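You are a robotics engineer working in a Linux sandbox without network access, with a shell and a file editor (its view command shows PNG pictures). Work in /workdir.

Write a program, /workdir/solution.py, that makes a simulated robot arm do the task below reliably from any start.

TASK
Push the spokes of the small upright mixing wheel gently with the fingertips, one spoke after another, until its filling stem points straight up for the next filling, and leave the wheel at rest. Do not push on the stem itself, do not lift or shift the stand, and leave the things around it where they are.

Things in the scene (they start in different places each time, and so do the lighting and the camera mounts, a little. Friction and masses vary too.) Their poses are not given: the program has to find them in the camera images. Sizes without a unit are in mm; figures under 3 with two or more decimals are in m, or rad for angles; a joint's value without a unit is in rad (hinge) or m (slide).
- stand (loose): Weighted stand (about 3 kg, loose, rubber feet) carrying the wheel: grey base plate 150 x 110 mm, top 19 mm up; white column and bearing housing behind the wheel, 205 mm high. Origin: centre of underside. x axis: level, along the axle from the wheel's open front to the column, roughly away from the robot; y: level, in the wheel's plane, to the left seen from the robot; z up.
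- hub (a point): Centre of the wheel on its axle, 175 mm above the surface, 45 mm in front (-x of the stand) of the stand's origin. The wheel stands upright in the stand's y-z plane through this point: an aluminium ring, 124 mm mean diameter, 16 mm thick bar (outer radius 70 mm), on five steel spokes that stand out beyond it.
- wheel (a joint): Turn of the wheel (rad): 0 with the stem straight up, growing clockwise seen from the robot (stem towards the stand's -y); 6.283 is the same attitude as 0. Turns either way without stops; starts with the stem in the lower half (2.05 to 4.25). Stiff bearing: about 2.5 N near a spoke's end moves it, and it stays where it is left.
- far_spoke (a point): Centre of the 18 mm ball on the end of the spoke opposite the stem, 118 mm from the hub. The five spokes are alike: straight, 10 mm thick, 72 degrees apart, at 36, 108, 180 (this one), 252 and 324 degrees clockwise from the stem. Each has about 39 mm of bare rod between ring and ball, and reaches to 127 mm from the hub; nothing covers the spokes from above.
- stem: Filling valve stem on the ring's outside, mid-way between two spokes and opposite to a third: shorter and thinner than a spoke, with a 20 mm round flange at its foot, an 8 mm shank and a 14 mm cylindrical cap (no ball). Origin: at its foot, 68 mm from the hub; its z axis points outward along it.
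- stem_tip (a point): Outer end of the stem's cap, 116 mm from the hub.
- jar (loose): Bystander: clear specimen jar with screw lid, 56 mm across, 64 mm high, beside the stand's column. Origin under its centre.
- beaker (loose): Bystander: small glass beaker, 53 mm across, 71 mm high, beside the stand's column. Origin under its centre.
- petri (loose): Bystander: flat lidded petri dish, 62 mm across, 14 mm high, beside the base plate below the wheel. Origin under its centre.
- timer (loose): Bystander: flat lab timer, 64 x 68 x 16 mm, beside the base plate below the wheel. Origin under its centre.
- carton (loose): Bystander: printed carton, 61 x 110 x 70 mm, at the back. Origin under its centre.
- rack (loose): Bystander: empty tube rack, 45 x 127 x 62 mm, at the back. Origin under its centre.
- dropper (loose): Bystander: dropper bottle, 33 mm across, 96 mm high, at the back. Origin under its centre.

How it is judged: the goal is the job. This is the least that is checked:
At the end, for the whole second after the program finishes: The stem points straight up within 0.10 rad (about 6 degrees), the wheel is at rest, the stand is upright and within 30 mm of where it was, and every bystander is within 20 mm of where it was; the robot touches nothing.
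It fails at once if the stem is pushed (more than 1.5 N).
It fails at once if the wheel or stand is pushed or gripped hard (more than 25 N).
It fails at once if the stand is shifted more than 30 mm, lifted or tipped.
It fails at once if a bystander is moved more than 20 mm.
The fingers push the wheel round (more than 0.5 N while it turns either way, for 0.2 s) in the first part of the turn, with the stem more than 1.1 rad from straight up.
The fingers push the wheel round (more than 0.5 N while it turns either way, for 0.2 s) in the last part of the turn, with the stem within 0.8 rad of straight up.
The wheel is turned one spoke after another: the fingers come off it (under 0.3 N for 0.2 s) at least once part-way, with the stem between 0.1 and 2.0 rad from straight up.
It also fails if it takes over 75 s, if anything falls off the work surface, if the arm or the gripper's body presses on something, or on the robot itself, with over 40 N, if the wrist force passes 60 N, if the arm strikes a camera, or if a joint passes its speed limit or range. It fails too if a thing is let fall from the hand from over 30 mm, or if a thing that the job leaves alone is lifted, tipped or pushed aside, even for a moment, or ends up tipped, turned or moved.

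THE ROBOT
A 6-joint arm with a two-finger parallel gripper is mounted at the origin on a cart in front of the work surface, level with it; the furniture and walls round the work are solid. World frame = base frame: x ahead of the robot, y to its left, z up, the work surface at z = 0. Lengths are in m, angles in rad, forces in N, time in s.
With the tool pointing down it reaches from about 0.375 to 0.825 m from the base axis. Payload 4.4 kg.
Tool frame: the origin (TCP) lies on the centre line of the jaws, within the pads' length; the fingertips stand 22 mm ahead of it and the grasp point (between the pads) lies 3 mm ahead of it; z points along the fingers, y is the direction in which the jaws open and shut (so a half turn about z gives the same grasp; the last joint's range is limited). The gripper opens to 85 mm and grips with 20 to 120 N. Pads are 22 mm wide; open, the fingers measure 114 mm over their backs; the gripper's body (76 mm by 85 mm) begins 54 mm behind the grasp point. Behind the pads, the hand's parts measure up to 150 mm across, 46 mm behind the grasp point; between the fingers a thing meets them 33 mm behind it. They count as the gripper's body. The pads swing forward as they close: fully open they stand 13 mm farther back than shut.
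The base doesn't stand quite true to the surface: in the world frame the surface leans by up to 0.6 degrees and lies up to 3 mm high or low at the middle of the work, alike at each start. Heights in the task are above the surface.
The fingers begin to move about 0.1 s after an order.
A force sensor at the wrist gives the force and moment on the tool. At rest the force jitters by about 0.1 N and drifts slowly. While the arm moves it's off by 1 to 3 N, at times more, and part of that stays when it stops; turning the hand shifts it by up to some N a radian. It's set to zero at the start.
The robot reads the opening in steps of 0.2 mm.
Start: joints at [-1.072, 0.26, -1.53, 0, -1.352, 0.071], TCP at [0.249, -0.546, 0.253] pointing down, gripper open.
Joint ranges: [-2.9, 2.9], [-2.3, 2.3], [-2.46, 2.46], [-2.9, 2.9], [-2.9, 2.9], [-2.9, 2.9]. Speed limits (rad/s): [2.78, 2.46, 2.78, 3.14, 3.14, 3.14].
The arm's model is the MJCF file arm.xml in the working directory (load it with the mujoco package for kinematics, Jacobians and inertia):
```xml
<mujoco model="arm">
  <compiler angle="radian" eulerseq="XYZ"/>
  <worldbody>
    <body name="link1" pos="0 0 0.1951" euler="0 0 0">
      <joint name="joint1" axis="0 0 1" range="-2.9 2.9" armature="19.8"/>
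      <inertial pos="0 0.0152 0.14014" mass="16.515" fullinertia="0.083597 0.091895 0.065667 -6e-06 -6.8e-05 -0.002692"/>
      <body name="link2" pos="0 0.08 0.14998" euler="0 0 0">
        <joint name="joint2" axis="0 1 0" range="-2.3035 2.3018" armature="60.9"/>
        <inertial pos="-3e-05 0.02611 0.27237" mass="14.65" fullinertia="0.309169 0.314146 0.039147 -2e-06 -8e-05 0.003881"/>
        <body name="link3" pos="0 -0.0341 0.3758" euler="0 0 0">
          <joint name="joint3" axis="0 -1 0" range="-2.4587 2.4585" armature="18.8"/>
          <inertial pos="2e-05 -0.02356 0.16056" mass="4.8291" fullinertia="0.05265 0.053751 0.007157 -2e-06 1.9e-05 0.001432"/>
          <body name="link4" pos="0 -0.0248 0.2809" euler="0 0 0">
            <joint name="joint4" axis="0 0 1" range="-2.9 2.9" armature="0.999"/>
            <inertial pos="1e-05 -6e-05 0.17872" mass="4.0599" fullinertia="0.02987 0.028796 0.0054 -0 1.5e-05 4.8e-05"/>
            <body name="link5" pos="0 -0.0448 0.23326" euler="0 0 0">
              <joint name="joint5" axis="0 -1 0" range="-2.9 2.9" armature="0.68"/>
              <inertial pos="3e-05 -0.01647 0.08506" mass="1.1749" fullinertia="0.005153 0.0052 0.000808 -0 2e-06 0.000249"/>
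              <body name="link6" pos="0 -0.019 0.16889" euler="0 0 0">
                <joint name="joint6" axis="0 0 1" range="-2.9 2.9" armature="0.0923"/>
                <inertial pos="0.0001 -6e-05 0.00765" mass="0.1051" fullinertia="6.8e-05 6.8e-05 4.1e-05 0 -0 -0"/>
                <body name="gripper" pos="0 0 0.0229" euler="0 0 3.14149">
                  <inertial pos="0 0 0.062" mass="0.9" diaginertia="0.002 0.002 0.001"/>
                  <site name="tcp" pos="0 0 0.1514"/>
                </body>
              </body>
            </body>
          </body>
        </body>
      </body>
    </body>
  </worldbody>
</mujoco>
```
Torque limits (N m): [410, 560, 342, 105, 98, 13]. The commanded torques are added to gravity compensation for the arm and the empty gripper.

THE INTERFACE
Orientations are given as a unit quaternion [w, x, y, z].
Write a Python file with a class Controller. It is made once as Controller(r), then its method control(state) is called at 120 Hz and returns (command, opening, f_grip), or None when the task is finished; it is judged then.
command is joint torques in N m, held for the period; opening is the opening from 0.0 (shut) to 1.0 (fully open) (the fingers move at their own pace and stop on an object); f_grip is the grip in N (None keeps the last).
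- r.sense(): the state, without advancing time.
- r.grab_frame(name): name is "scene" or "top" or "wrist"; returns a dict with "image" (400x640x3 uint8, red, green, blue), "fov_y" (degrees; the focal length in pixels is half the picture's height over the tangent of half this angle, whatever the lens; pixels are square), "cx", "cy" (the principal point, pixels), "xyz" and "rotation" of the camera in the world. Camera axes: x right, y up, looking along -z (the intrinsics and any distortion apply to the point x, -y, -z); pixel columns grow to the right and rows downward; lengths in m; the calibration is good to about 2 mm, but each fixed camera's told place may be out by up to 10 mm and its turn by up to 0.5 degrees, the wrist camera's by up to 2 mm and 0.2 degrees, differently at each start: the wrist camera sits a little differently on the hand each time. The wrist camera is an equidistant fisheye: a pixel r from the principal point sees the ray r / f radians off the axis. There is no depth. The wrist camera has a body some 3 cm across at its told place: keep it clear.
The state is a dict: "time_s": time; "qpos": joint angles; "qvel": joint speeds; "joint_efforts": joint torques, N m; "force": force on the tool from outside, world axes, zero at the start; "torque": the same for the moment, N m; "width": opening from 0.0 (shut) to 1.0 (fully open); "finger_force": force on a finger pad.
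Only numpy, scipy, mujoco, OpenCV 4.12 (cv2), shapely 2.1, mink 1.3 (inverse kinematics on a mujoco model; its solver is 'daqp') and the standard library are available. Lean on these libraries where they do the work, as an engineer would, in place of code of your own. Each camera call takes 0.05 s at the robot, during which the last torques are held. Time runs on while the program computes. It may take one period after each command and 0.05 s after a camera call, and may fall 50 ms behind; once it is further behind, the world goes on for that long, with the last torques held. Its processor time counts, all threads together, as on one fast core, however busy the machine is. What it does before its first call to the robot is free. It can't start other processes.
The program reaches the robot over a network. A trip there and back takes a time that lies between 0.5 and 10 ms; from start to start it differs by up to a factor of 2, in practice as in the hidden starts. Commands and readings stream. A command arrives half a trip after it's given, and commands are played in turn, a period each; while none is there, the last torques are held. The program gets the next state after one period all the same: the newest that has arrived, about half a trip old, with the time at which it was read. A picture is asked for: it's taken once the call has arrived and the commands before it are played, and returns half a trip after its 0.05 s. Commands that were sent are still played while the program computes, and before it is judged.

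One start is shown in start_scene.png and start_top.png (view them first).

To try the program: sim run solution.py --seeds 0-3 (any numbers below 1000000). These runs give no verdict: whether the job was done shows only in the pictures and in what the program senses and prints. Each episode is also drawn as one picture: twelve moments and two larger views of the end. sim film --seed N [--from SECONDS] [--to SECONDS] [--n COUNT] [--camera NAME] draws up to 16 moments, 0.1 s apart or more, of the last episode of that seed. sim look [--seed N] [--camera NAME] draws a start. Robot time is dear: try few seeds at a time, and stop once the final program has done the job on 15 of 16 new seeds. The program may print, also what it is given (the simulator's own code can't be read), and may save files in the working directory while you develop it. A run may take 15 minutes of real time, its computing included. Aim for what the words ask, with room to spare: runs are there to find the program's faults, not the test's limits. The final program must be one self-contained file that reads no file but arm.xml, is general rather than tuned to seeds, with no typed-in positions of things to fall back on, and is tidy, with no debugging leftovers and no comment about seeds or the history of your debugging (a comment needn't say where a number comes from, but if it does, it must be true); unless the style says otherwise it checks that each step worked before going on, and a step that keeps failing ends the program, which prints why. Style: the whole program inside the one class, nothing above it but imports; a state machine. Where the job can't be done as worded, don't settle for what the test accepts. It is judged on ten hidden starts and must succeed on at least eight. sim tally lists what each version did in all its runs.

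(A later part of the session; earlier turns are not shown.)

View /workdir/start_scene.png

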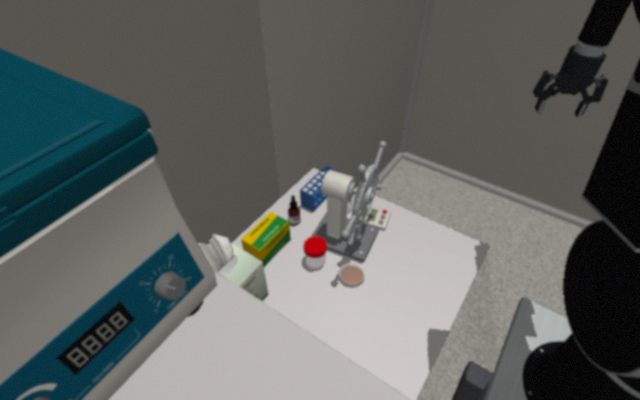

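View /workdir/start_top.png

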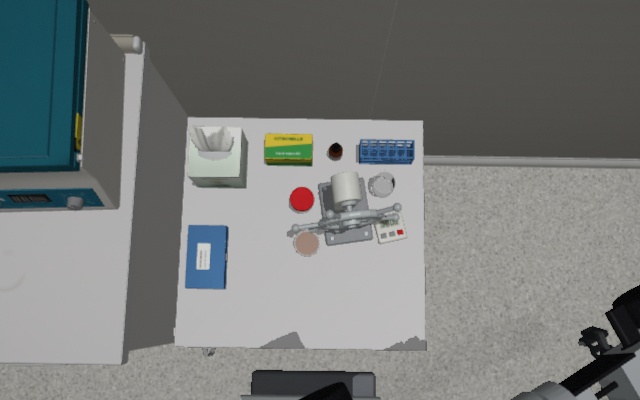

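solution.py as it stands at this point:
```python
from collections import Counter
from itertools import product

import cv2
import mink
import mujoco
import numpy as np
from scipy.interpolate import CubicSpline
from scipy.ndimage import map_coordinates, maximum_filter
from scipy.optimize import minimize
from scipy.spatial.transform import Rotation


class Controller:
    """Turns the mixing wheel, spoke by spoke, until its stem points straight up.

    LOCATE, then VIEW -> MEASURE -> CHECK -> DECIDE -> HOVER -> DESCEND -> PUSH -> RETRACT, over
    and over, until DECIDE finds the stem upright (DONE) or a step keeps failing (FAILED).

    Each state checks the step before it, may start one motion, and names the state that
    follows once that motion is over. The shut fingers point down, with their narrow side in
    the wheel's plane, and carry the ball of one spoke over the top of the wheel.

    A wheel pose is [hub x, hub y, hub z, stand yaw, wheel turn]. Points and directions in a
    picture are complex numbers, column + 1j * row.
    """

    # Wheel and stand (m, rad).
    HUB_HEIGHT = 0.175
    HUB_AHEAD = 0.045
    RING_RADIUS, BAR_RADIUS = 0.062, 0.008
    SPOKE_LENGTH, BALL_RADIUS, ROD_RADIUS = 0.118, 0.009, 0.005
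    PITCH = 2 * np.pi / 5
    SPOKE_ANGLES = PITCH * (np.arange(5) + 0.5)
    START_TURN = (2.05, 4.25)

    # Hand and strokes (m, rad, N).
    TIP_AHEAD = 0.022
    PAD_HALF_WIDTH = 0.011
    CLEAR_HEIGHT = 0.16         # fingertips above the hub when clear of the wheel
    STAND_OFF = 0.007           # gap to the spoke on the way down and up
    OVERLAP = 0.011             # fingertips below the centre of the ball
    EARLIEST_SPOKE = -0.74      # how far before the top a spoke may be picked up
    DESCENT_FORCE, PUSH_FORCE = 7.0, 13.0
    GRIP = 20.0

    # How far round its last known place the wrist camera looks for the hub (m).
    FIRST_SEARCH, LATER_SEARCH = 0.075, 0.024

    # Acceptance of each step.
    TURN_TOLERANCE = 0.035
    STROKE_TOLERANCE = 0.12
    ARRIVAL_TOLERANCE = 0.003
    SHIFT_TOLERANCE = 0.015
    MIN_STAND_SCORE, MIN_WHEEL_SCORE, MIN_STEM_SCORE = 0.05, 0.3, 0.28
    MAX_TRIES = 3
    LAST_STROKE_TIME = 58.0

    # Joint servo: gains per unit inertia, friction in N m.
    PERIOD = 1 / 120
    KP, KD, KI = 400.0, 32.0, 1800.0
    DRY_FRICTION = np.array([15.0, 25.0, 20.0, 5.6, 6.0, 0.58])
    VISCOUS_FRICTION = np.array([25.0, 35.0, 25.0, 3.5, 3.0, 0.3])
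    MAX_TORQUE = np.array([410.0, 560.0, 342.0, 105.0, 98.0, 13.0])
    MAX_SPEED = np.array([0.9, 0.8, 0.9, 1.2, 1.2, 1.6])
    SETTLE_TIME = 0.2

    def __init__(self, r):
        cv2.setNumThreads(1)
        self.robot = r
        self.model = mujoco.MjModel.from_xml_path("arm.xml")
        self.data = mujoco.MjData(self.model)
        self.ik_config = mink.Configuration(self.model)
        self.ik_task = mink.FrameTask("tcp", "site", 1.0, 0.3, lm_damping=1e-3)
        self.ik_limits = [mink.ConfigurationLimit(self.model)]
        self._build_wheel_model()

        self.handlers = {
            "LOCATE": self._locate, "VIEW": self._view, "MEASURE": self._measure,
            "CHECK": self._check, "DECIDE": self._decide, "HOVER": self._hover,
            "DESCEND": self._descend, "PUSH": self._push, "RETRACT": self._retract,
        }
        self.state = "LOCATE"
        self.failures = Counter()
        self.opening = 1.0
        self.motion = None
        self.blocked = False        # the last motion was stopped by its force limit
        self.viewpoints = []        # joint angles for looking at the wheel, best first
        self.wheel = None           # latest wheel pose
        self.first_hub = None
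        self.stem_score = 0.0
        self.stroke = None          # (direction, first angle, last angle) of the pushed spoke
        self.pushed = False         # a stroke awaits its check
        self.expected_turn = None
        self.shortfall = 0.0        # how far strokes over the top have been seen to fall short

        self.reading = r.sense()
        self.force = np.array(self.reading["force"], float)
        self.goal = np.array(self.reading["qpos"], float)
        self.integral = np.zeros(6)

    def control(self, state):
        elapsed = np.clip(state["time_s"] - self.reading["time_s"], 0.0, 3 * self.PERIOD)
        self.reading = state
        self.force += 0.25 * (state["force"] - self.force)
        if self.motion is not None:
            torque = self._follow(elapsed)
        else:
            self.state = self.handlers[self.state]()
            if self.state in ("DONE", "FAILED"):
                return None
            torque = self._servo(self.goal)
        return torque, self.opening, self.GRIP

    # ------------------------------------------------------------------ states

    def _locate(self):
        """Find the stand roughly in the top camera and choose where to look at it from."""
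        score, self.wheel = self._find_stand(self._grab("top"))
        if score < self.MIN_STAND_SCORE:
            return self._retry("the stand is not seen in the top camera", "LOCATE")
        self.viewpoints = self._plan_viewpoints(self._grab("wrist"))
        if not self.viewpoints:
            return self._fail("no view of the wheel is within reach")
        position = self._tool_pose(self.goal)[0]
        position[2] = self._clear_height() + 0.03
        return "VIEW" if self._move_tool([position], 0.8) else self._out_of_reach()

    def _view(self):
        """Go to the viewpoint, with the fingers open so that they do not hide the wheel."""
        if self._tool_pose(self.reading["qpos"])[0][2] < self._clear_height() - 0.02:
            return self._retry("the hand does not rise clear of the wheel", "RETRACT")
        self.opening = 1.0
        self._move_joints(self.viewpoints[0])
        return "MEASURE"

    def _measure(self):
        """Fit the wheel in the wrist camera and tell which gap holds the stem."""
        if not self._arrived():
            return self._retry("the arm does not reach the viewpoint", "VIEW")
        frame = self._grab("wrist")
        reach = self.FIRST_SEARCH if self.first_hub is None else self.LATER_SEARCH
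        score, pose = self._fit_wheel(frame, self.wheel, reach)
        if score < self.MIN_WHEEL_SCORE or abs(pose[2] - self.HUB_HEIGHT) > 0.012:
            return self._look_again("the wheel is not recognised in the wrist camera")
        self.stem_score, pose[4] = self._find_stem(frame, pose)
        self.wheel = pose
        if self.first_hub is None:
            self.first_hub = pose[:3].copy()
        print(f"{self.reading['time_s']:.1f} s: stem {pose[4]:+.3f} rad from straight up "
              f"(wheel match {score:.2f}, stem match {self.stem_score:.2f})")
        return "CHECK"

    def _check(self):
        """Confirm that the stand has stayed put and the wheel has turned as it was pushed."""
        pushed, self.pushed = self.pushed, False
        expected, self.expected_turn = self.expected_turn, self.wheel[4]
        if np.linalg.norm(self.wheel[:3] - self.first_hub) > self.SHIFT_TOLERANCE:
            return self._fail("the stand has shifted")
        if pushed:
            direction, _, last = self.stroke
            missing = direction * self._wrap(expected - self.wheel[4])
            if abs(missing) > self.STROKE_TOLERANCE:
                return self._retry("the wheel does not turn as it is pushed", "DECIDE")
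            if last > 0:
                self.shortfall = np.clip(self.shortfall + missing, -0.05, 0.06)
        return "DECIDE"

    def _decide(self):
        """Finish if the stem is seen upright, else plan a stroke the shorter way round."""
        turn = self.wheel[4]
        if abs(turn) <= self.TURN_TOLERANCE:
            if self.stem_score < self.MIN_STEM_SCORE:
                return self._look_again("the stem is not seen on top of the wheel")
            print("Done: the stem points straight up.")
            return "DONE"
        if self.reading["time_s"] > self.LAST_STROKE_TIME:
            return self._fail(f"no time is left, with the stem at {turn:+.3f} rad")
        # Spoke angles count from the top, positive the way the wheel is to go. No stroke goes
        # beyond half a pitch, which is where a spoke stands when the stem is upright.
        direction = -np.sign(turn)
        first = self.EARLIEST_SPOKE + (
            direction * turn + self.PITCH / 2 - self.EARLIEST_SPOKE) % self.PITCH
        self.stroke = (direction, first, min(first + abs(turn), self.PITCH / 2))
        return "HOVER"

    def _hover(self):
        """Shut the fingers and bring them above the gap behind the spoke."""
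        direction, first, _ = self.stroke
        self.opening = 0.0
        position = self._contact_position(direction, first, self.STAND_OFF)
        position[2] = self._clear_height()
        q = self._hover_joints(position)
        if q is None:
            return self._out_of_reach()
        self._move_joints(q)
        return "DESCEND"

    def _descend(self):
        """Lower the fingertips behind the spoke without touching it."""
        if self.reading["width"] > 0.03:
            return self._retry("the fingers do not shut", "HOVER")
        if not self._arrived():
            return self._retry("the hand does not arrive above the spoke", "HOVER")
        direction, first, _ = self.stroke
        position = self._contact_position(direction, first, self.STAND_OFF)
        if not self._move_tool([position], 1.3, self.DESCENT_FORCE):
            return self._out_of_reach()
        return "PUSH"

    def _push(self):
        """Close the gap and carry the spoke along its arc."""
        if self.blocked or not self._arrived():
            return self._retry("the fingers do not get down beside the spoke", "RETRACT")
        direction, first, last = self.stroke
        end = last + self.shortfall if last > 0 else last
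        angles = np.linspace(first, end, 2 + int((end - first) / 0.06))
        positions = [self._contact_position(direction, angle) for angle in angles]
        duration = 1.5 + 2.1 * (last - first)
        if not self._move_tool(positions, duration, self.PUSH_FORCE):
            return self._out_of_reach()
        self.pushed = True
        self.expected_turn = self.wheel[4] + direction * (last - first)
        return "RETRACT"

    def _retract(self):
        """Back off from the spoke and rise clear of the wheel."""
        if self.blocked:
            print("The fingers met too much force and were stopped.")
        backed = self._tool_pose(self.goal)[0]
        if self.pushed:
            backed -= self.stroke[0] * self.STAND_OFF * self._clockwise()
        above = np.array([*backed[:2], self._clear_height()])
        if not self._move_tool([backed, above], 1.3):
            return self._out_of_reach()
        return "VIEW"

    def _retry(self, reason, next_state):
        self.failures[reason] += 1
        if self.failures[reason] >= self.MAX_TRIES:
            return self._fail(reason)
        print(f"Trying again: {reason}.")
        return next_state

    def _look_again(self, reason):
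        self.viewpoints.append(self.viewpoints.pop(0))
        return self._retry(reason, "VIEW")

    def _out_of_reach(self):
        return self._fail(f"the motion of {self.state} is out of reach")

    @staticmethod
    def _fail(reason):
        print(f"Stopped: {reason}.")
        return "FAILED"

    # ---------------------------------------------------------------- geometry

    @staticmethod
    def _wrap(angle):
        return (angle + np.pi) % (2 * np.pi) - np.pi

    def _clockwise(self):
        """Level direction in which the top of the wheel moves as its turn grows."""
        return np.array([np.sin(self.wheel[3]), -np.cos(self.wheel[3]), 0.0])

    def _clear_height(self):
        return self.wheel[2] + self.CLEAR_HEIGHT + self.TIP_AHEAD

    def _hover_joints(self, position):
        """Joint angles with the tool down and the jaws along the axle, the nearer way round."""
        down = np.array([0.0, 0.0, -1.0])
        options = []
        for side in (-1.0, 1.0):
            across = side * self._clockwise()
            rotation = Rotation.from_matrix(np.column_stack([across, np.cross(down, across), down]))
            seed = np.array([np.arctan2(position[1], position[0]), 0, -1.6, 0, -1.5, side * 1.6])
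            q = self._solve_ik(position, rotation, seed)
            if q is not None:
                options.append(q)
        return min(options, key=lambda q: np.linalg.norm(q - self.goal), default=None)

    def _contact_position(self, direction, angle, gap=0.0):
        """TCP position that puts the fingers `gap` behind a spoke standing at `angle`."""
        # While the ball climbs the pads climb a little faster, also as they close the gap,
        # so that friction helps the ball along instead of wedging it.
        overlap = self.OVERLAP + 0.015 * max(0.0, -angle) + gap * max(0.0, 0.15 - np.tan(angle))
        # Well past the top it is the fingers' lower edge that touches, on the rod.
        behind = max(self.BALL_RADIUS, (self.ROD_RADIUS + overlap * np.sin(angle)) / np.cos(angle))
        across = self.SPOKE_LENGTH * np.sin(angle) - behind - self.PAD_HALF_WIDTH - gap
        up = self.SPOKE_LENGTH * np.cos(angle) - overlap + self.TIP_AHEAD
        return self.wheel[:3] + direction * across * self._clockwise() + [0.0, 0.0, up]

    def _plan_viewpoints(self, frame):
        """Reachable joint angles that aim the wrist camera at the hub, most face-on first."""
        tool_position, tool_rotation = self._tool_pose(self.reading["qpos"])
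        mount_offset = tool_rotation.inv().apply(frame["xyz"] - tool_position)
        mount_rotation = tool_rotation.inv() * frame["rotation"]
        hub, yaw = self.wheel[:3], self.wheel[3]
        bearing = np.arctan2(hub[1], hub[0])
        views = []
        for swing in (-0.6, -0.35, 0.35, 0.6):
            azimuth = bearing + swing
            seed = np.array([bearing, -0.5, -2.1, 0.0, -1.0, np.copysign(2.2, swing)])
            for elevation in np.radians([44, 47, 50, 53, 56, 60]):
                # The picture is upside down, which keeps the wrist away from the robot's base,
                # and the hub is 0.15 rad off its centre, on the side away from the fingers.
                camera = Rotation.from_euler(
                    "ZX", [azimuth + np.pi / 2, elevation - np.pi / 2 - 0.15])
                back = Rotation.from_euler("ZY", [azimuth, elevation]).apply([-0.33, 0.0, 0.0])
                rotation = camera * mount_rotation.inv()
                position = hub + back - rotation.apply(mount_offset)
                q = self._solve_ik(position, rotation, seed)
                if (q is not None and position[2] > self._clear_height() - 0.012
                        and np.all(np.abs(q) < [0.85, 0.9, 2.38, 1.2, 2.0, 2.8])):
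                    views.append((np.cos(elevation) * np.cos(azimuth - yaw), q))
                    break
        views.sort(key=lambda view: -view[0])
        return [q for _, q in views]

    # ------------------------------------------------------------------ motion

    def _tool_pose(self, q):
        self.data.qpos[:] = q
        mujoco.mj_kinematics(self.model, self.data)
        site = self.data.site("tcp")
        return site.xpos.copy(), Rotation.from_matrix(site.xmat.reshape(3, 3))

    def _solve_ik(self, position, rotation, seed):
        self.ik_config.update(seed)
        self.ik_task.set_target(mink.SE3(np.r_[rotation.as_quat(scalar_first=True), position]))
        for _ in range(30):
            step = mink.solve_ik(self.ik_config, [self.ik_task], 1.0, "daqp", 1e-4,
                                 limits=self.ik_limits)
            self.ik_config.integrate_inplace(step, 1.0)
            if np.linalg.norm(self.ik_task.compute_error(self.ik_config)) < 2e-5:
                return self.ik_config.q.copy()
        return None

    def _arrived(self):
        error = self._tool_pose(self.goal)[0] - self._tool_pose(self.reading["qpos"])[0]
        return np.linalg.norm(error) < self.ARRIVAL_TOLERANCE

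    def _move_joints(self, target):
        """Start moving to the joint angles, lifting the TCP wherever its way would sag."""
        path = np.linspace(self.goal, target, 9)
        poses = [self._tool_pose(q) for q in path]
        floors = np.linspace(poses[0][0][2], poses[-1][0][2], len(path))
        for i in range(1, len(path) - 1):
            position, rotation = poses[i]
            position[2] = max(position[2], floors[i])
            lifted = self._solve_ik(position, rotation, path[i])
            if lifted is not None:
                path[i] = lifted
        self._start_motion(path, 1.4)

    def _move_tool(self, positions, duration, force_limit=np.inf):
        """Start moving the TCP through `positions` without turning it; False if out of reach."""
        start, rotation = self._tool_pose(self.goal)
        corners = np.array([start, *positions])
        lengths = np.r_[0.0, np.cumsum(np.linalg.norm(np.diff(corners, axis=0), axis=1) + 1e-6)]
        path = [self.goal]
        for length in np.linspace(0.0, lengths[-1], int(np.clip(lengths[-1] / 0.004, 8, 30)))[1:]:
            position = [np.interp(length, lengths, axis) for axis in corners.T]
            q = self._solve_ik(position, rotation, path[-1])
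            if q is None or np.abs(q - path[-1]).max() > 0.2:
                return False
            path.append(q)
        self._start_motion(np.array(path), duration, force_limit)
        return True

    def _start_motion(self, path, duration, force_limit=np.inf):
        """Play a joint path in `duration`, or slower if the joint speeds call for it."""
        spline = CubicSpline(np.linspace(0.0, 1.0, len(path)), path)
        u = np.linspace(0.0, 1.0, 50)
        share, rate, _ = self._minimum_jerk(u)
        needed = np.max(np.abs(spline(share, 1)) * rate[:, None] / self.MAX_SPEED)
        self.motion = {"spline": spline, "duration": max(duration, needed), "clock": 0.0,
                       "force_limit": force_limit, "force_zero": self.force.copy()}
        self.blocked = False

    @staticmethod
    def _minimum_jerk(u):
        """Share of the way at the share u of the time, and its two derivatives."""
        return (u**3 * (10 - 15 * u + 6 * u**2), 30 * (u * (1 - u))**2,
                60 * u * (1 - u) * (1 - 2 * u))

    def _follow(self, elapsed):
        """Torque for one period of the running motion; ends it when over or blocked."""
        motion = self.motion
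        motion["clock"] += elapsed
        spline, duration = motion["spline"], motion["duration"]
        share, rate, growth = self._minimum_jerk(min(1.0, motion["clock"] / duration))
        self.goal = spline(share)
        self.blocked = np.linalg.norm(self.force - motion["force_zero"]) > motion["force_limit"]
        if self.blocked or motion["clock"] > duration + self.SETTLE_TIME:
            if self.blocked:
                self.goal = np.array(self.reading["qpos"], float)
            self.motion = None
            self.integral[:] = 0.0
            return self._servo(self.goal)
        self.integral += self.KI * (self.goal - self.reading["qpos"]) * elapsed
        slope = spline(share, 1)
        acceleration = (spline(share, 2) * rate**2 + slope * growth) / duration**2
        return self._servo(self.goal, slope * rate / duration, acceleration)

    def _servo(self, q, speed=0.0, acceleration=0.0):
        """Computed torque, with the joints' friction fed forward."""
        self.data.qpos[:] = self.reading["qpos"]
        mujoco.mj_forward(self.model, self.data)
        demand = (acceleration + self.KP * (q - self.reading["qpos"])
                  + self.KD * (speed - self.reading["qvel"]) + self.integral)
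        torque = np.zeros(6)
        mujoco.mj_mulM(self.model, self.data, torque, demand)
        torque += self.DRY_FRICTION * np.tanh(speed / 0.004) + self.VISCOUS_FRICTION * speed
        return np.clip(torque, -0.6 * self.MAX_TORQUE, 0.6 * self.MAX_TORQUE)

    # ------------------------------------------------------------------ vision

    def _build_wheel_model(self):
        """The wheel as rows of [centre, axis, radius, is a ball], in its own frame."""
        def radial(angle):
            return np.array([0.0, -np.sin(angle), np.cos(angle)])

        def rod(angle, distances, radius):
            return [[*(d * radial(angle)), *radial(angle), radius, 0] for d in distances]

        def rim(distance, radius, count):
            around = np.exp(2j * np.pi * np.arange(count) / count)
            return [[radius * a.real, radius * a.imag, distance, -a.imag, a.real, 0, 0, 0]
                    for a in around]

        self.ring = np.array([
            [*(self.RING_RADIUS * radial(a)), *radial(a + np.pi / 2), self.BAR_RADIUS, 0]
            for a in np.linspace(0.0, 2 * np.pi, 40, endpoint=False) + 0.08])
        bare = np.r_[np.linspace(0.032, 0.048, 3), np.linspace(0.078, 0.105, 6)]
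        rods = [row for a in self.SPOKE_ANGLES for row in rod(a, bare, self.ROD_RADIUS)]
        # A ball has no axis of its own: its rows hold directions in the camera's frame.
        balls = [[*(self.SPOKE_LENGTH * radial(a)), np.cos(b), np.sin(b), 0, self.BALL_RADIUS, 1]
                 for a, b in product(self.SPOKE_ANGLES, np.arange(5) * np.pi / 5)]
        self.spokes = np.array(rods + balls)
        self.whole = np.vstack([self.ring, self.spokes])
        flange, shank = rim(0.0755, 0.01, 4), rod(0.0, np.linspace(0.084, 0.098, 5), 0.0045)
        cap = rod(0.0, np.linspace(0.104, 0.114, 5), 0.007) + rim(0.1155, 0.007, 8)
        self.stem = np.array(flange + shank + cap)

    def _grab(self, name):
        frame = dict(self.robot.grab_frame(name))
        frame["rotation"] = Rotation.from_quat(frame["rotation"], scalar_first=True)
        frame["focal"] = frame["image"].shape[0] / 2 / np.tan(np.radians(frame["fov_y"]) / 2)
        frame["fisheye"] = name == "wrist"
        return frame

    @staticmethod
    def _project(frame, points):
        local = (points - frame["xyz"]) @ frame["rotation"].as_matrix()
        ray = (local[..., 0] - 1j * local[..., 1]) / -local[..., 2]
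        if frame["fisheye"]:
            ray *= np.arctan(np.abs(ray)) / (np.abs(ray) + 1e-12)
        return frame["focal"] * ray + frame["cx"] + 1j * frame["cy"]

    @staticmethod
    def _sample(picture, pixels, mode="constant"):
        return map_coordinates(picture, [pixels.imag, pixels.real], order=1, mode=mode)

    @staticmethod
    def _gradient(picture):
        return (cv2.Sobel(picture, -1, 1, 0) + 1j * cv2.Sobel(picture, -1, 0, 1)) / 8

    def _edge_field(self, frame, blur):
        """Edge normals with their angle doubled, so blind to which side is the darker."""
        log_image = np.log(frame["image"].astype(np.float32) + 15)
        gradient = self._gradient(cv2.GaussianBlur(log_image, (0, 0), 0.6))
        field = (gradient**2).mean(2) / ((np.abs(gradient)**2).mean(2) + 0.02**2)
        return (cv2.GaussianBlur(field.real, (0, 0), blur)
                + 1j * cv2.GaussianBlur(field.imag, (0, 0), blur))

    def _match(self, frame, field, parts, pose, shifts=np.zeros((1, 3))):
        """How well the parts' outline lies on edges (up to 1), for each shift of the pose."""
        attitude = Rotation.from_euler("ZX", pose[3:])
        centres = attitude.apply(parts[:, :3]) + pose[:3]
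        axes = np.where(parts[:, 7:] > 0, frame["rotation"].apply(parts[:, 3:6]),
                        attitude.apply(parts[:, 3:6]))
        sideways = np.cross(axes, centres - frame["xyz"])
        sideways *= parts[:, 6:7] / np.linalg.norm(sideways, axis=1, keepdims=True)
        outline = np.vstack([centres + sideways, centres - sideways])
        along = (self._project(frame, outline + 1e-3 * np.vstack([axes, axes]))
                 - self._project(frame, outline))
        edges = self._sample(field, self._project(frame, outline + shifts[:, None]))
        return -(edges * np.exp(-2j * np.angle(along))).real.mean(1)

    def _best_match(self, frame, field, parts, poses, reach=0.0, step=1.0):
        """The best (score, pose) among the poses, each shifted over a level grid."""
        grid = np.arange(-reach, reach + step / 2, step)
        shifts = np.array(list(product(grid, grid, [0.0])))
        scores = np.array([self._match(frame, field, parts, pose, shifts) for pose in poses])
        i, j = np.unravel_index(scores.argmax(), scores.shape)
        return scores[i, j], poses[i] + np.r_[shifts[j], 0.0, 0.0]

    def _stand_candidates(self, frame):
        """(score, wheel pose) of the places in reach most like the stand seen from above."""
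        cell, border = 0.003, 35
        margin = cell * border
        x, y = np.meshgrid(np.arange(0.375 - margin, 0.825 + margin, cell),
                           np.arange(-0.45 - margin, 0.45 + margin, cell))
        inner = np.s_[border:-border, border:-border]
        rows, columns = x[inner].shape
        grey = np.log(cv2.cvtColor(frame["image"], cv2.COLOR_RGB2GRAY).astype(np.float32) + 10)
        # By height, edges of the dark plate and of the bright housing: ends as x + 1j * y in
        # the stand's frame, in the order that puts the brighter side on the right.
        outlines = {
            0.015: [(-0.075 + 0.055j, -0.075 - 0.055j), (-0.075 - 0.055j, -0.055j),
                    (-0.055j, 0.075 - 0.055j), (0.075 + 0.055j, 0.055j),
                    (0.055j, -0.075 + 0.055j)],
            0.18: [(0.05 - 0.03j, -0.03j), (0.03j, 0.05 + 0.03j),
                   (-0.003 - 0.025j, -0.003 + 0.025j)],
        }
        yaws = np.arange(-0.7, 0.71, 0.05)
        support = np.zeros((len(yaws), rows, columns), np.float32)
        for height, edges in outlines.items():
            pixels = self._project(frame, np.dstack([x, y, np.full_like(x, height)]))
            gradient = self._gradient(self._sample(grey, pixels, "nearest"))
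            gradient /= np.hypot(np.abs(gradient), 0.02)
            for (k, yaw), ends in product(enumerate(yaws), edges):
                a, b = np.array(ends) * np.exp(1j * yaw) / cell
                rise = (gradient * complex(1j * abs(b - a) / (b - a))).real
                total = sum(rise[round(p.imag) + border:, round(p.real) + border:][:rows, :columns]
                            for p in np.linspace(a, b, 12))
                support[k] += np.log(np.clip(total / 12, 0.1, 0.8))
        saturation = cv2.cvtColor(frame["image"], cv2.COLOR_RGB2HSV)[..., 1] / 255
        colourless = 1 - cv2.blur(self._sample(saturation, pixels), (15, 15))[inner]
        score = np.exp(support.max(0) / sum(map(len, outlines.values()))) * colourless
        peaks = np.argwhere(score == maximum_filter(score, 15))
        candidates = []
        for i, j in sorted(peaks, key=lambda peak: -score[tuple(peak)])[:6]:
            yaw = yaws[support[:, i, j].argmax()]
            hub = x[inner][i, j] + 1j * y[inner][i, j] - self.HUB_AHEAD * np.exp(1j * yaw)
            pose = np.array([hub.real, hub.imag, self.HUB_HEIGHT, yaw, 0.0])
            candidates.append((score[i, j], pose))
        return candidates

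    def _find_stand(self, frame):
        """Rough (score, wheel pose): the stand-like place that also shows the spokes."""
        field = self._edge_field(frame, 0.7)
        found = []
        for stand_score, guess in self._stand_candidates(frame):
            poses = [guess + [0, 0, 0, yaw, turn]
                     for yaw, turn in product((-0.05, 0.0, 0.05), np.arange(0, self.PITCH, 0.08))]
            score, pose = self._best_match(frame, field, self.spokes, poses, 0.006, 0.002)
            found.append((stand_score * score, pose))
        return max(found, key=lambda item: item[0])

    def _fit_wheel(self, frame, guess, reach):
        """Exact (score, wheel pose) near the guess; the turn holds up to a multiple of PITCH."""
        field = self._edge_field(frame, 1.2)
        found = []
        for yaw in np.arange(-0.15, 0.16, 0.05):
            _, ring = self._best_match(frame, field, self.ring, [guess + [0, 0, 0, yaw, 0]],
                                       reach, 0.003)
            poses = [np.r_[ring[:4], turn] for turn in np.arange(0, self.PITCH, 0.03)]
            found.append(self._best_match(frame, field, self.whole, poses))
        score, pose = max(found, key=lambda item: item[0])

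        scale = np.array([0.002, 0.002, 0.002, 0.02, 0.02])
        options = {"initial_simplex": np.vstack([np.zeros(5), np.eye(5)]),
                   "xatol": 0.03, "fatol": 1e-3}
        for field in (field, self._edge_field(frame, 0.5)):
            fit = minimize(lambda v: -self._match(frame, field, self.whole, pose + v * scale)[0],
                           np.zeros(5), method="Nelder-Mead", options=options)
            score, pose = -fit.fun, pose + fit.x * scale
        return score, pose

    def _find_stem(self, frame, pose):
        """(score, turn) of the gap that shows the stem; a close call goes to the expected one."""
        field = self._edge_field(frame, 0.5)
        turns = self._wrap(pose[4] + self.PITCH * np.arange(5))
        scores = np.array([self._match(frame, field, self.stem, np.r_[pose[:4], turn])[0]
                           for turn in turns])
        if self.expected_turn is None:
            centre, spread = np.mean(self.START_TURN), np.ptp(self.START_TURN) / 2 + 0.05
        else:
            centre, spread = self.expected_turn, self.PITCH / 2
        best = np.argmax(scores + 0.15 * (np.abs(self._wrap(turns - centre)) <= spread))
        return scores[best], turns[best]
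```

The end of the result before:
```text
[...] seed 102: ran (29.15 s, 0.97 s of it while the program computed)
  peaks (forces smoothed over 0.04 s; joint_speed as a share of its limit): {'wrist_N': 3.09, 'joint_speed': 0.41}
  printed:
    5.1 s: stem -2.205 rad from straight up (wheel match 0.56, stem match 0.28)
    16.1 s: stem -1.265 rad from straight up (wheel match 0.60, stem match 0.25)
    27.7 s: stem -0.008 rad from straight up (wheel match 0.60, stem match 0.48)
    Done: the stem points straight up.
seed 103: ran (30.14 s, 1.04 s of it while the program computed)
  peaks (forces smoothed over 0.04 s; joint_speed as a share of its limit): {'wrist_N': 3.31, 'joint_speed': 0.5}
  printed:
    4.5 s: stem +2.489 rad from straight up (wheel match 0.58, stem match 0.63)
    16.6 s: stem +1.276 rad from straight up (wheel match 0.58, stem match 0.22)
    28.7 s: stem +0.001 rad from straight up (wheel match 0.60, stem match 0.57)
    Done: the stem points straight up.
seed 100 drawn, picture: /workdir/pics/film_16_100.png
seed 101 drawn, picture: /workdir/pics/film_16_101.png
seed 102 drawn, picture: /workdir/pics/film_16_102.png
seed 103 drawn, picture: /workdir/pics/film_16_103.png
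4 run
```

```bash
cd /workdir; sim film --seed 101 --from 26.5 --to 26.7 --n 1 --camera wrist
```

View /workdir/pics/film_16_101.png

```text
picture: /workdir/pics/part_2_101.png
```

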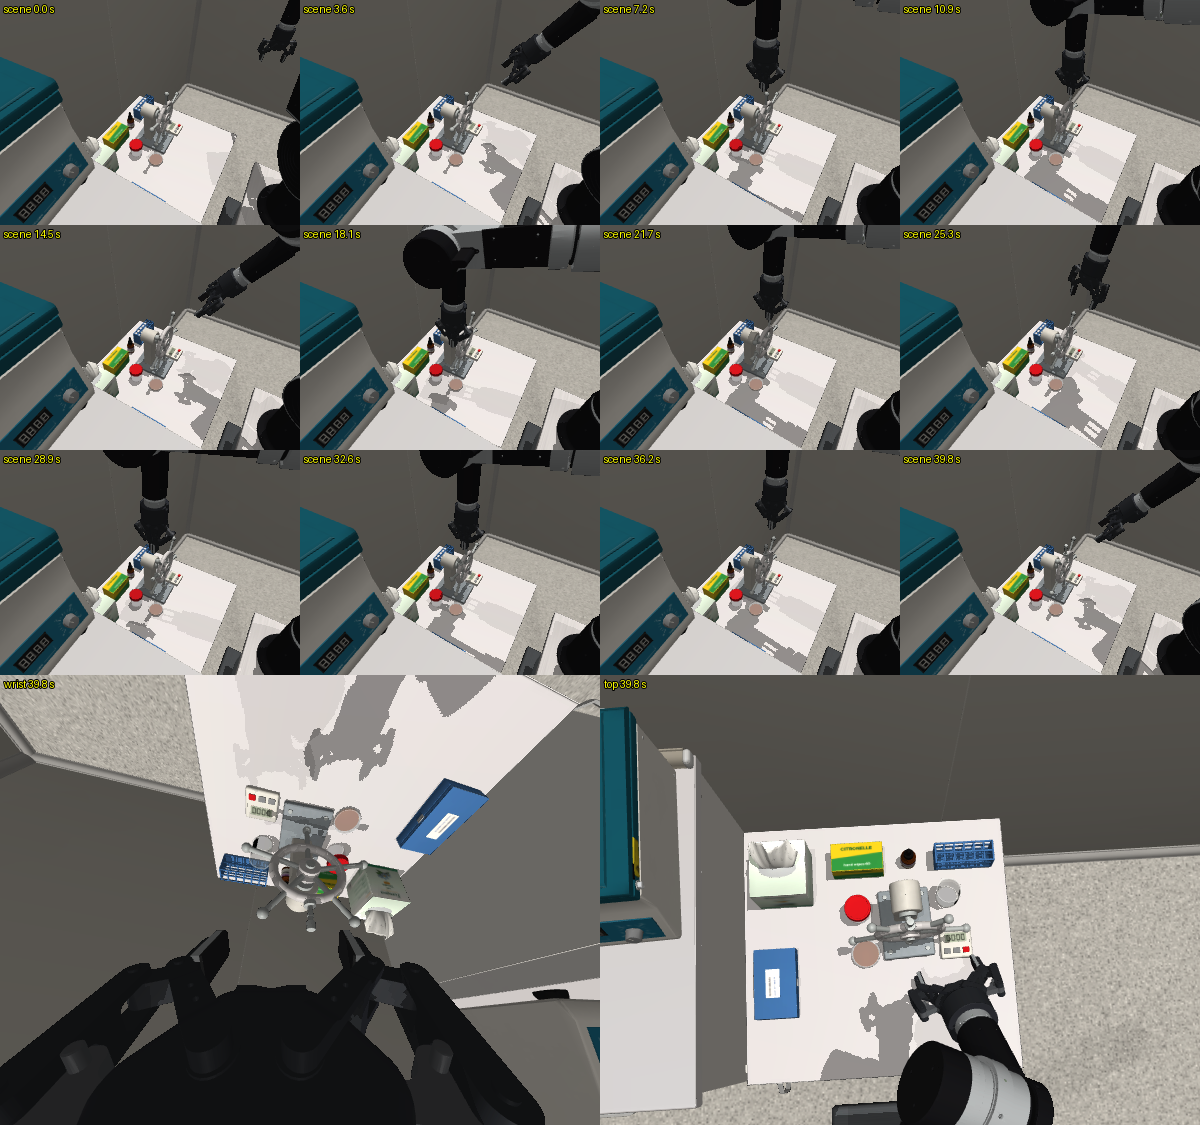

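View /workdir/pics/part_2_101.png

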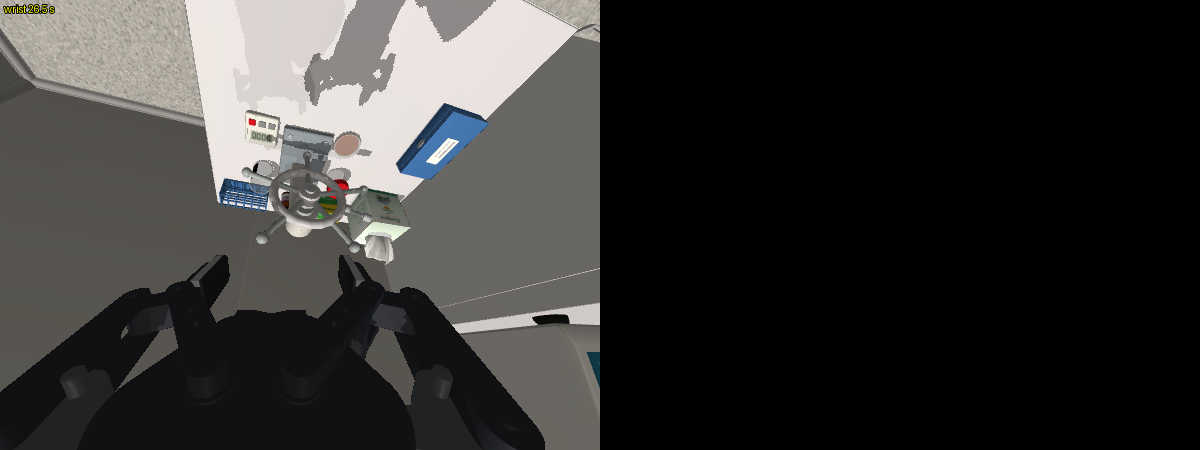

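```bash
cd /workdir; python - <<'E'
s=open('solution.py').read()
def rep(a,b):
    global s
    assert s.count(a)==1,a
    s=s.replace(a,b)
rep('''"""(score, turn) of the gap that shows the stem; a close call goes to the expected one."""''','''"""(score, turn) of the stem: in the expected gap, unless clearly seen in another."""''')
rep('''        best = np.argmax(scores + 0.15 * (np.abs(self._wrap(turns - centre)) <= spread))
''','''        best = np.argmax(np.where(np.abs(self._wrap(turns - centre)) <= spread, scores, -np.inf))
        if scores.max() > max(self.MIN_STEM_SCORE, scores[best] + 0.15):
            best = scores.argmax()
''')
open('solution.py','w').write(s)
E
sim run solution.py --seeds 200-203
```

```text
seed 200: ran (28.96 s, 0.97 s of it while the program computed)
  peaks (forces smoothed over 0.04 s; joint_speed as a share of its limit): {'wrist_N': 3.06, 'joint_speed': 0.33}
  printed:
    5.6 s: stem +2.146 rad from straight up (wheel match 0.59, stem match 0.68)
    16.1 s: stem +1.275 rad from straight up (wheel match 0.61, stem match 0.28)
    27.5 s: stem +0.003 rad from straight up (wheel match 0.61, stem match 0.60)
    Done: the stem points straight up.
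seed 201: ran (29.45 s, 0.9 s of it while the program computed)
  peaks (forces smoothed over 0.04 s; joint_speed as a share of its limit): {'wrist_N': 2.91, 'joint_speed': 0.51}
  printed:
    4.3 s: stem -2.453 rad from straight up (wheel match 0.52, stem match 0.57)
    16.1 s: stem -1.282 rad from straight up (wheel match 0.56, stem match 0.06)
    27.9 s: stem -0.001 rad from straight up (wheel match 0.53, stem match 0.62)
    Done: the stem points straight up.
seed 202: ran (29.21 s, 0.78 s of it while the program computed)
  peaks (forces smoothed over 0.04 s; joint_speed as a share of its limit): {'wrist_N': 3.03, 'joint_speed': 0.51}
  printed:
    4.2 s: stem +2.318 rad from straight up (wheel match 0.61, stem match 0.65)
    15.8 s: stem +1.279 rad from straight up (wheel match 0.61, stem match 0.18)
    27.7 s: stem -0.000 rad from straight up (wheel match 0.57, stem match 0.63)
    Done: the stem points straight up.
seed 203: ran (30.77 s, 0.97 s of it while the program computed)
  peaks (forces smoothed over 0.04 s; joint_speed as a share of its limit): {'wrist_N': 3.1, 'joint_speed': 0.41}
  printed:
    5.0 s: stem -2.593 rad from straight up (wheel match 0.57, stem match 0.39)
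    17.3 s: stem -1.272 rad from straight up (wheel match 0.54, stem match 0.68)
    29.3 s: stem -0.006 rad from straight up (wheel match 0.53, stem match 0.50)
    Done: the stem points straight up.
seed 200 drawn, picture: /workdir/pics/film_20_200.png
seed 201 drawn, picture: /workdir/pics/film_20_201.png
seed 202 drawn, picture: /workdir/pics/film_20_202.png
seed 203 drawn, picture: /workdir/pics/film_20_203.png
4 run
```

```bash
cd /workdir; sim run solution.py --seeds 204-207; sim run solution.py --seeds 208-211
```

```text
seed 204: ran (39.49 s, 1.26 s of it while the program computed)
  peaks (forces smoothed over 0.04 s; joint_speed as a share of its limit): {'wrist_N': 3.12, 'joint_speed': 0.33}
  printed:
    5.7 s: stem +3.125 rad from straight up (wheel match 0.56, stem match 0.23)
    15.4 s: stem +2.531 rad from straight up (wheel match 0.54, stem match 0.39)
    26.7 s: stem +1.265 rad from straight up (wheel match 0.53, stem match 0.32)
    38.0 s: stem -0.004 rad from straight up (wheel match 0.54, stem match 0.45)
    Done: the stem points straight up.
seed 205: ran (29.93 s, 0.99 s of it while the program computed)
  peaks (forces smoothed over 0.04 s; joint_speed as a share of its limit): {'wrist_N': 2.95, 'joint_speed': 0.43}
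  printed:
    4.9 s: stem +2.452 rad from straight up (wheel match 0.57, stem match 0.41)
    16.6 s: stem +1.281 rad from straight up (wheel match 0.57, stem match 0.24)
    28.4 s: stem +0.004 rad from straight up (wheel match 0.57, stem match 0.51)
    Done: the stem points straight up.
seed 206: ran (39.83 s, 0.95 s of it while the program computed)
  peaks (forces smoothed over 0.04 s; joint_speed as a share of its limit): {'wrist_N': 2.94, 'joint_speed': 0.51}
  printed:
    4.3 s: stem -2.950 rad from straight up (wheel match 0.59, stem match 0.33)
    14.5 s: stem -2.531 rad from straight up (wheel match 0.50, stem match 0.53)
    26.5 s: stem -1.260 rad from straight up (wheel match 0.51, stem match 0.40)
    38.4 s: stem -0.003 rad from straight up (wheel match 0.50, stem match 0.57)
    Done: the stem points straight up.
seed 207: ran (39.17 s, 1.02 s of it while the program computed)
  peaks (forces smoothed over 0.04 s; joint_speed as a share of its limit): {'wrist_N': 3.01, 'joint_speed': 0.51}
  printed:
    4.4 s: stem +2.790 rad from straight up (wheel match 0.55, stem match 0.53)
    14.1 s: stem +2.542 rad from straight up (wheel match 0.52, stem match 0.47)
    25.9 s: stem +1.261 rad from straight up (wheel match 0.53, stem match 0.75)
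    37.7 s: stem -0.001 rad from straight up (wheel match 0.53, stem match 0.52)
    Done: the stem points straight up.
seed 204 drawn, picture: /workdir/pics/film_24_204.png
seed 205 drawn, picture: /workdir/pics/film_24_205.png
seed 206 drawn, picture: /workdir/pics/film_24_206.png
seed 207 drawn, picture: /workdir/pics/film_24_207.png
4 run
seed 208: ran (28.87 s, 0.96 s of it while the program computed)
  peaks (forces smoothed over 0.04 s; joint_speed as a share of its limit): {'wrist_N': 2.98, 'joint_speed': 0.51}
  printed:
    4.3 s: stem +2.146 rad from straight up (wheel match 0.60, stem match 0.63)
    15.5 s: stem +1.271 rad from straight up (wheel match 0.58, stem match 0.28)
    27.4 s: stem -0.009 rad from straight up (wheel match 0.57, stem match 0.62)
    Done: the stem points straight up.
seed 209: ran (29.15 s, 1.02 s of it while the program computed)
  peaks (forces smoothed over 0.04 s; joint_speed as a share of its limit): {'wrist_N': 2.88, 'joint_speed': 0.33}
  printed:
    5.5 s: stem +2.333 rad from straight up (wheel match 0.60, stem match 0.55)
    16.4 s: stem +1.283 rad from straight up (wheel match 0.62, stem match 0.24)
    27.7 s: stem +0.000 rad from straight up (wheel match 0.64, stem match 0.49)
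    Done: the stem points straight up.
seed 210: ran (29.02 s, 1.02 s of it while the program computed)
  peaks (forces smoothed over 0.04 s; joint_speed as a share of its limit): {'wrist_N': 2.85, 'joint_speed': 0.51}
  printed:
    4.4 s: stem -2.134 rad from straight up (wheel match 0.54, stem match 0.58)
    15.7 s: stem -1.300 rad from straight up (wheel match 0.50, stem match 0.16)
    27.6 s: stem +0.002 rad from straight up (wheel match 0.57, stem match 0.58)
    Done: the stem points straight up.
seed 211: ran (29.42 s, 0.92 s of it while the program computed)
  peaks (forces smoothed over 0.04 s; joint_speed as a share of its limit): {'wrist_N': 2.94, 'joint_speed': 0.51}
  printed:
    4.3 s: stem +2.231 rad from straight up (wheel match 0.57, stem match 0.32)
    15.8 s: stem +1.275 rad from straight up (wheel match 0.50, stem match 0.32)
    27.9 s: stem +0.000 rad from straight up (wheel match 0.52, stem match 0.41)
    Done: the stem points straight up.
seed 208 drawn, picture: /workdir/pics/film_28_208.png
seed 209 drawn, picture: /workdir/pics/film_28_209.png
seed 210 drawn, picture: /workdir/pics/film_28_210.png
seed 211 drawn, picture: /workdir/pics/film_28_211.png
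4 run
```

```bash
cd /workdir; sim run solution.py --seeds 212-215; sim tally solution.py
python - <<'E'
import cv2,glob,numpy as np
T=[];U=[]
for s in range(200,216):
    im=cv2.imread(glob.glob(f'pics/film_*_{s}.png')[0])
    t=cv2.resize(im[770:970,200:420],None,fx=1.7,fy=1.7,interpolation=cv2.INTER_CUBIC)[::-1,::-1].copy();cv2.putText(t,str(s),(5,20),0,.6,(0,255,255),2);T.append(t)
    U.append(cv2.resize(np.hstack([im[70:200,80:230],im[520:650,980:1130]]),None,fx=1.3,fy=1.3,interpolation=cv2.INTER_CUBIC))
cv2.imwrite('dev/t.png',np.vstack([np.hstack(T[i:i+4]) for i in range(0,16,4)]))
cv2.imwrite('dev/u.png',np.vstack([np.hstack(U[i:i+4]) for i in range(0,16,4)]))
E
```

View /workdir/dev/t.png

View /workdir/dev/u.png

```text
seed 212: ran (39.28 s, 0.91 s of it while the program computed)
  peaks (forces smoothed over 0.04 s; joint_speed as a share of its limit): {'wrist_N': 2.94, 'joint_speed': 0.51}
  printed:
    4.3 s: stem +2.742 rad from straight up (wheel match 0.60, stem match 0.40)
    13.9 s: stem +2.543 rad from straight up (wheel match 0.62, stem match 0.42)
    25.9 s: stem +1.264 rad from straight up (wheel match 0.62, stem match 0.02)
    37.8 s: stem -0.002 rad from straight up (wheel match 0.63, stem match 0.51)
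    Done: the stem points straight up.
seed 213: ran (39.74 s, 0.8 s of it while the program computed)
  peaks (forces smoothed over 0.04 s; joint_speed as a share of its limit): {'wrist_N': 2.87, 'joint_speed': 0.51}
  printed:
    4.1 s: stem +2.972 rad from straight up (wheel match 0.55, stem match 0.46)
    14.4 s: stem +2.528 rad from straight up (wheel match 0.54, stem match 0.37)
    26.3 s: stem +1.264 rad from straight up (wheel match 0.55, stem match 0.30)
    38.2 s: stem -0.006 rad from straight up (wheel match 0.55, stem match 0.52)
    Done: the stem points straight up.
seed 214: ran (37.83 s, 0.93 s of it while the program computed)
  peaks (forces smoothed over 0.04 s; joint_speed as a share of its limit): {'wrist_N': 3.08, 'joint_speed': 0.5}
  printed:
    3.8 s: stem -2.996 rad from straight up (wheel match 0.59, stem match 0.35)
    13.4 s: stem -2.543 rad from straight up (wheel match 0.62, stem match 0.53)
    24.9 s: stem -1.259 rad from straight up (wheel match 0.61, stem match 0.35)
    36.4 s: stem +0.001 rad from straight up (wheel match 0.62, stem match 0.55)
    Done: the stem points straight up.
seed 215: ran (29.43 s, 0.82 s of it while the program computed)
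  peaks (forces smoothed over 0.04 s; joint_speed as a share of its limit): {'wrist_N': 3.01, 'joint_speed': 0.51}
  printed:
    4.3 s: stem -2.580 rad from straight up (wheel match 0.54, stem match 0.37)
    16.3 s: stem -1.277 rad from straight up (wheel match 0.56, stem match 0.36)
    28.0 s: stem -0.002 rad from straight up (wheel match 0.57, stem match 0.55)
    Done: the stem points straight up.
seed 212 drawn, picture: /workdir/pics/film_32_212.png
seed 213 drawn, picture: /workdir/pics/film_32_213.png
seed 214 drawn, picture: /workdir/pics/film_32_214.png
seed 215 drawn, picture: /workdir/pics/film_32_215.png
4 run
version 1, dev/probe0.py: 1 runs, on seeds 0; peak wrist force 0 N, highest fall 0 mm, largest shift of a thing to be left alone 0 mm
version 2, dev/probe1.py: 1 runs, on seeds 0; peak wrist force 0 N, highest fall 0 mm, largest shift of a thing to be left alone 0 mm
version 3, dev/probe1.py: 1 runs, on seeds 0; peak wrist force 4 N, highest fall 0 mm, largest shift of a thing to be left alone 0 mm
version 4, dev/logged.py: 9 runs, on seeds 0,20,23,31,38; peak wrist force 8 N, highest fall 0 mm, largest shift of a thing to be left alone 0 mm
version 5, solution.py: 4 runs, on seeds 100-103; peak wrist force 3 N, highest fall 0 mm, largest shift of a thing to be left alone 0 mm
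version 6, solution.py as it stands: 16 runs, on seeds 200-215; peak wrist force 3 N, highest fall 0 mm, largest shift of a thing to be left alone 0 mm
```

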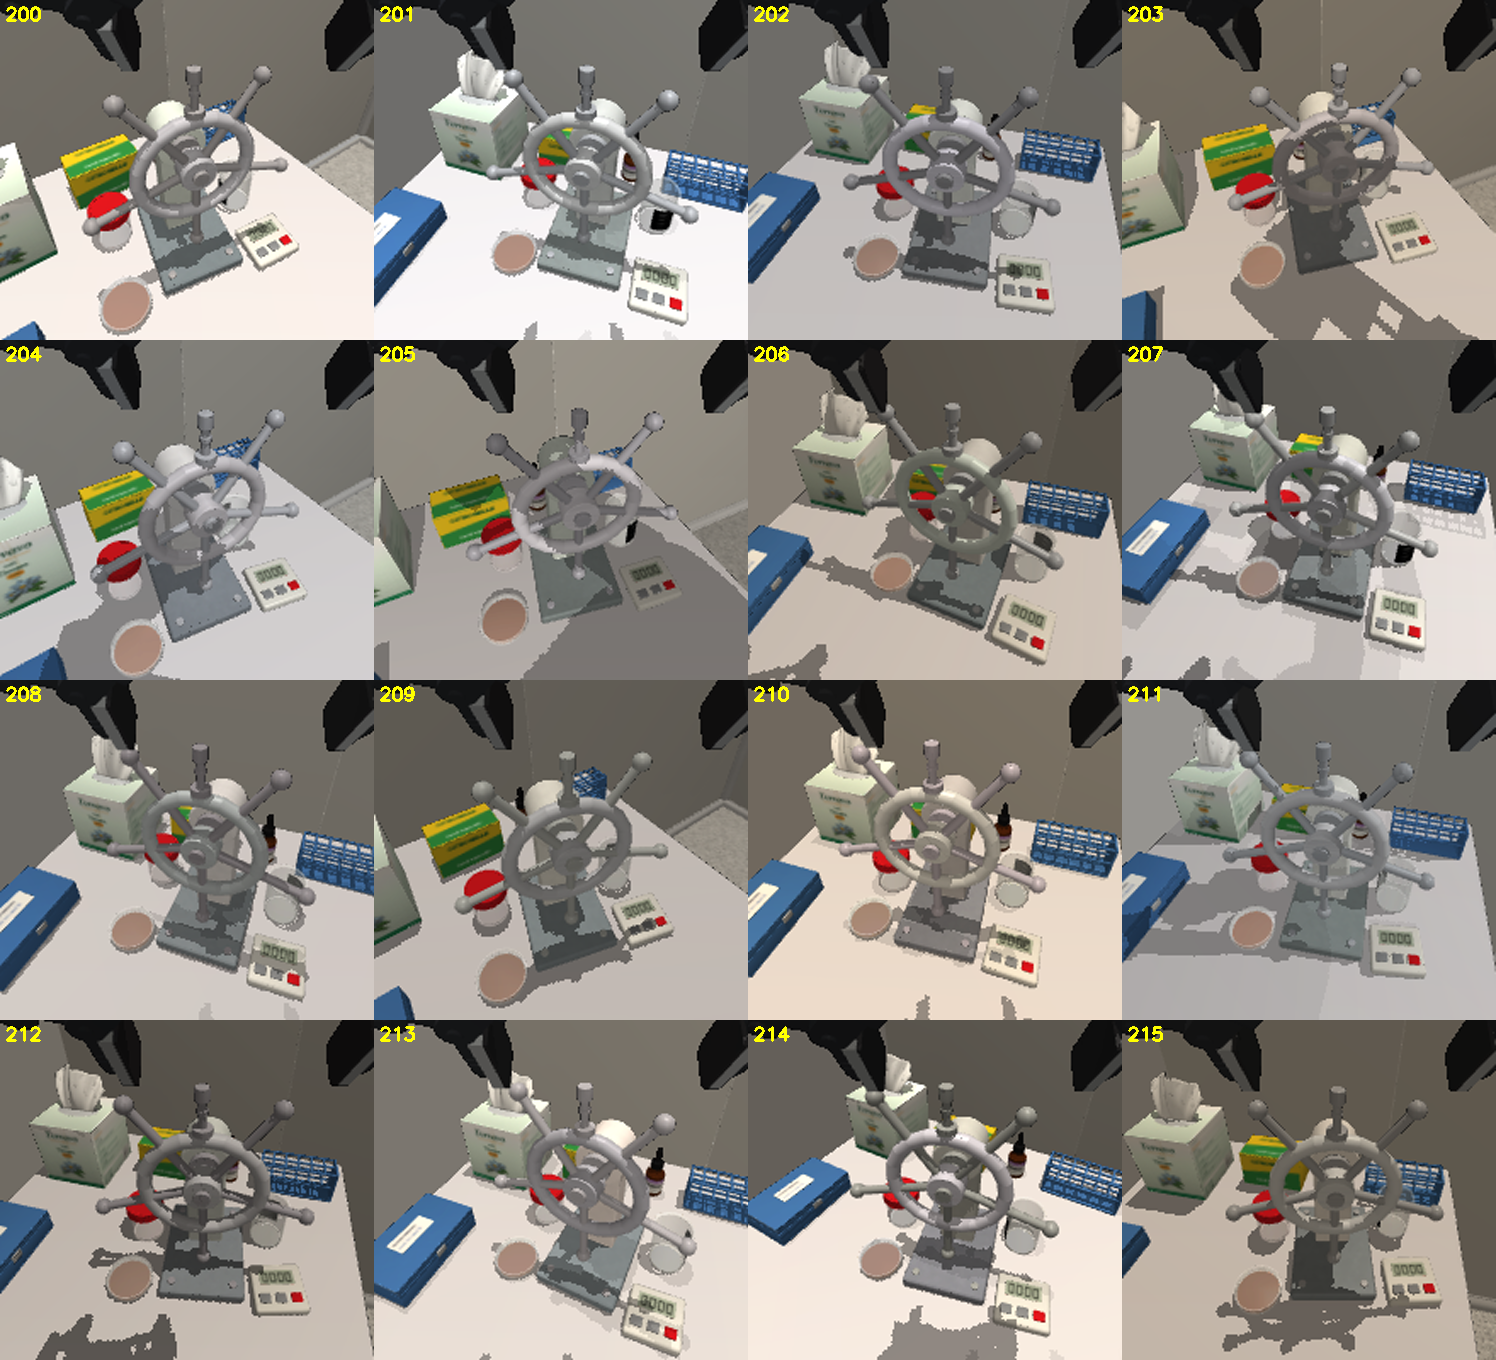

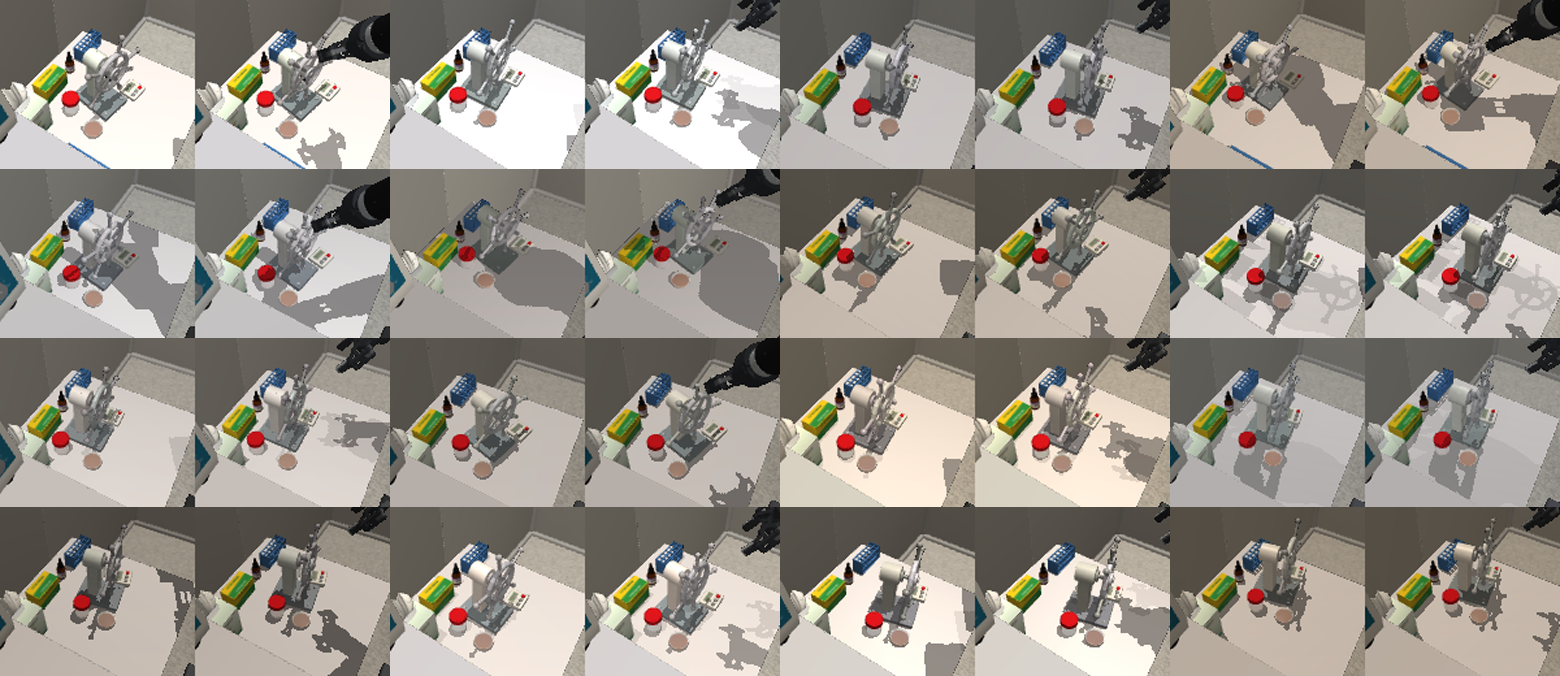

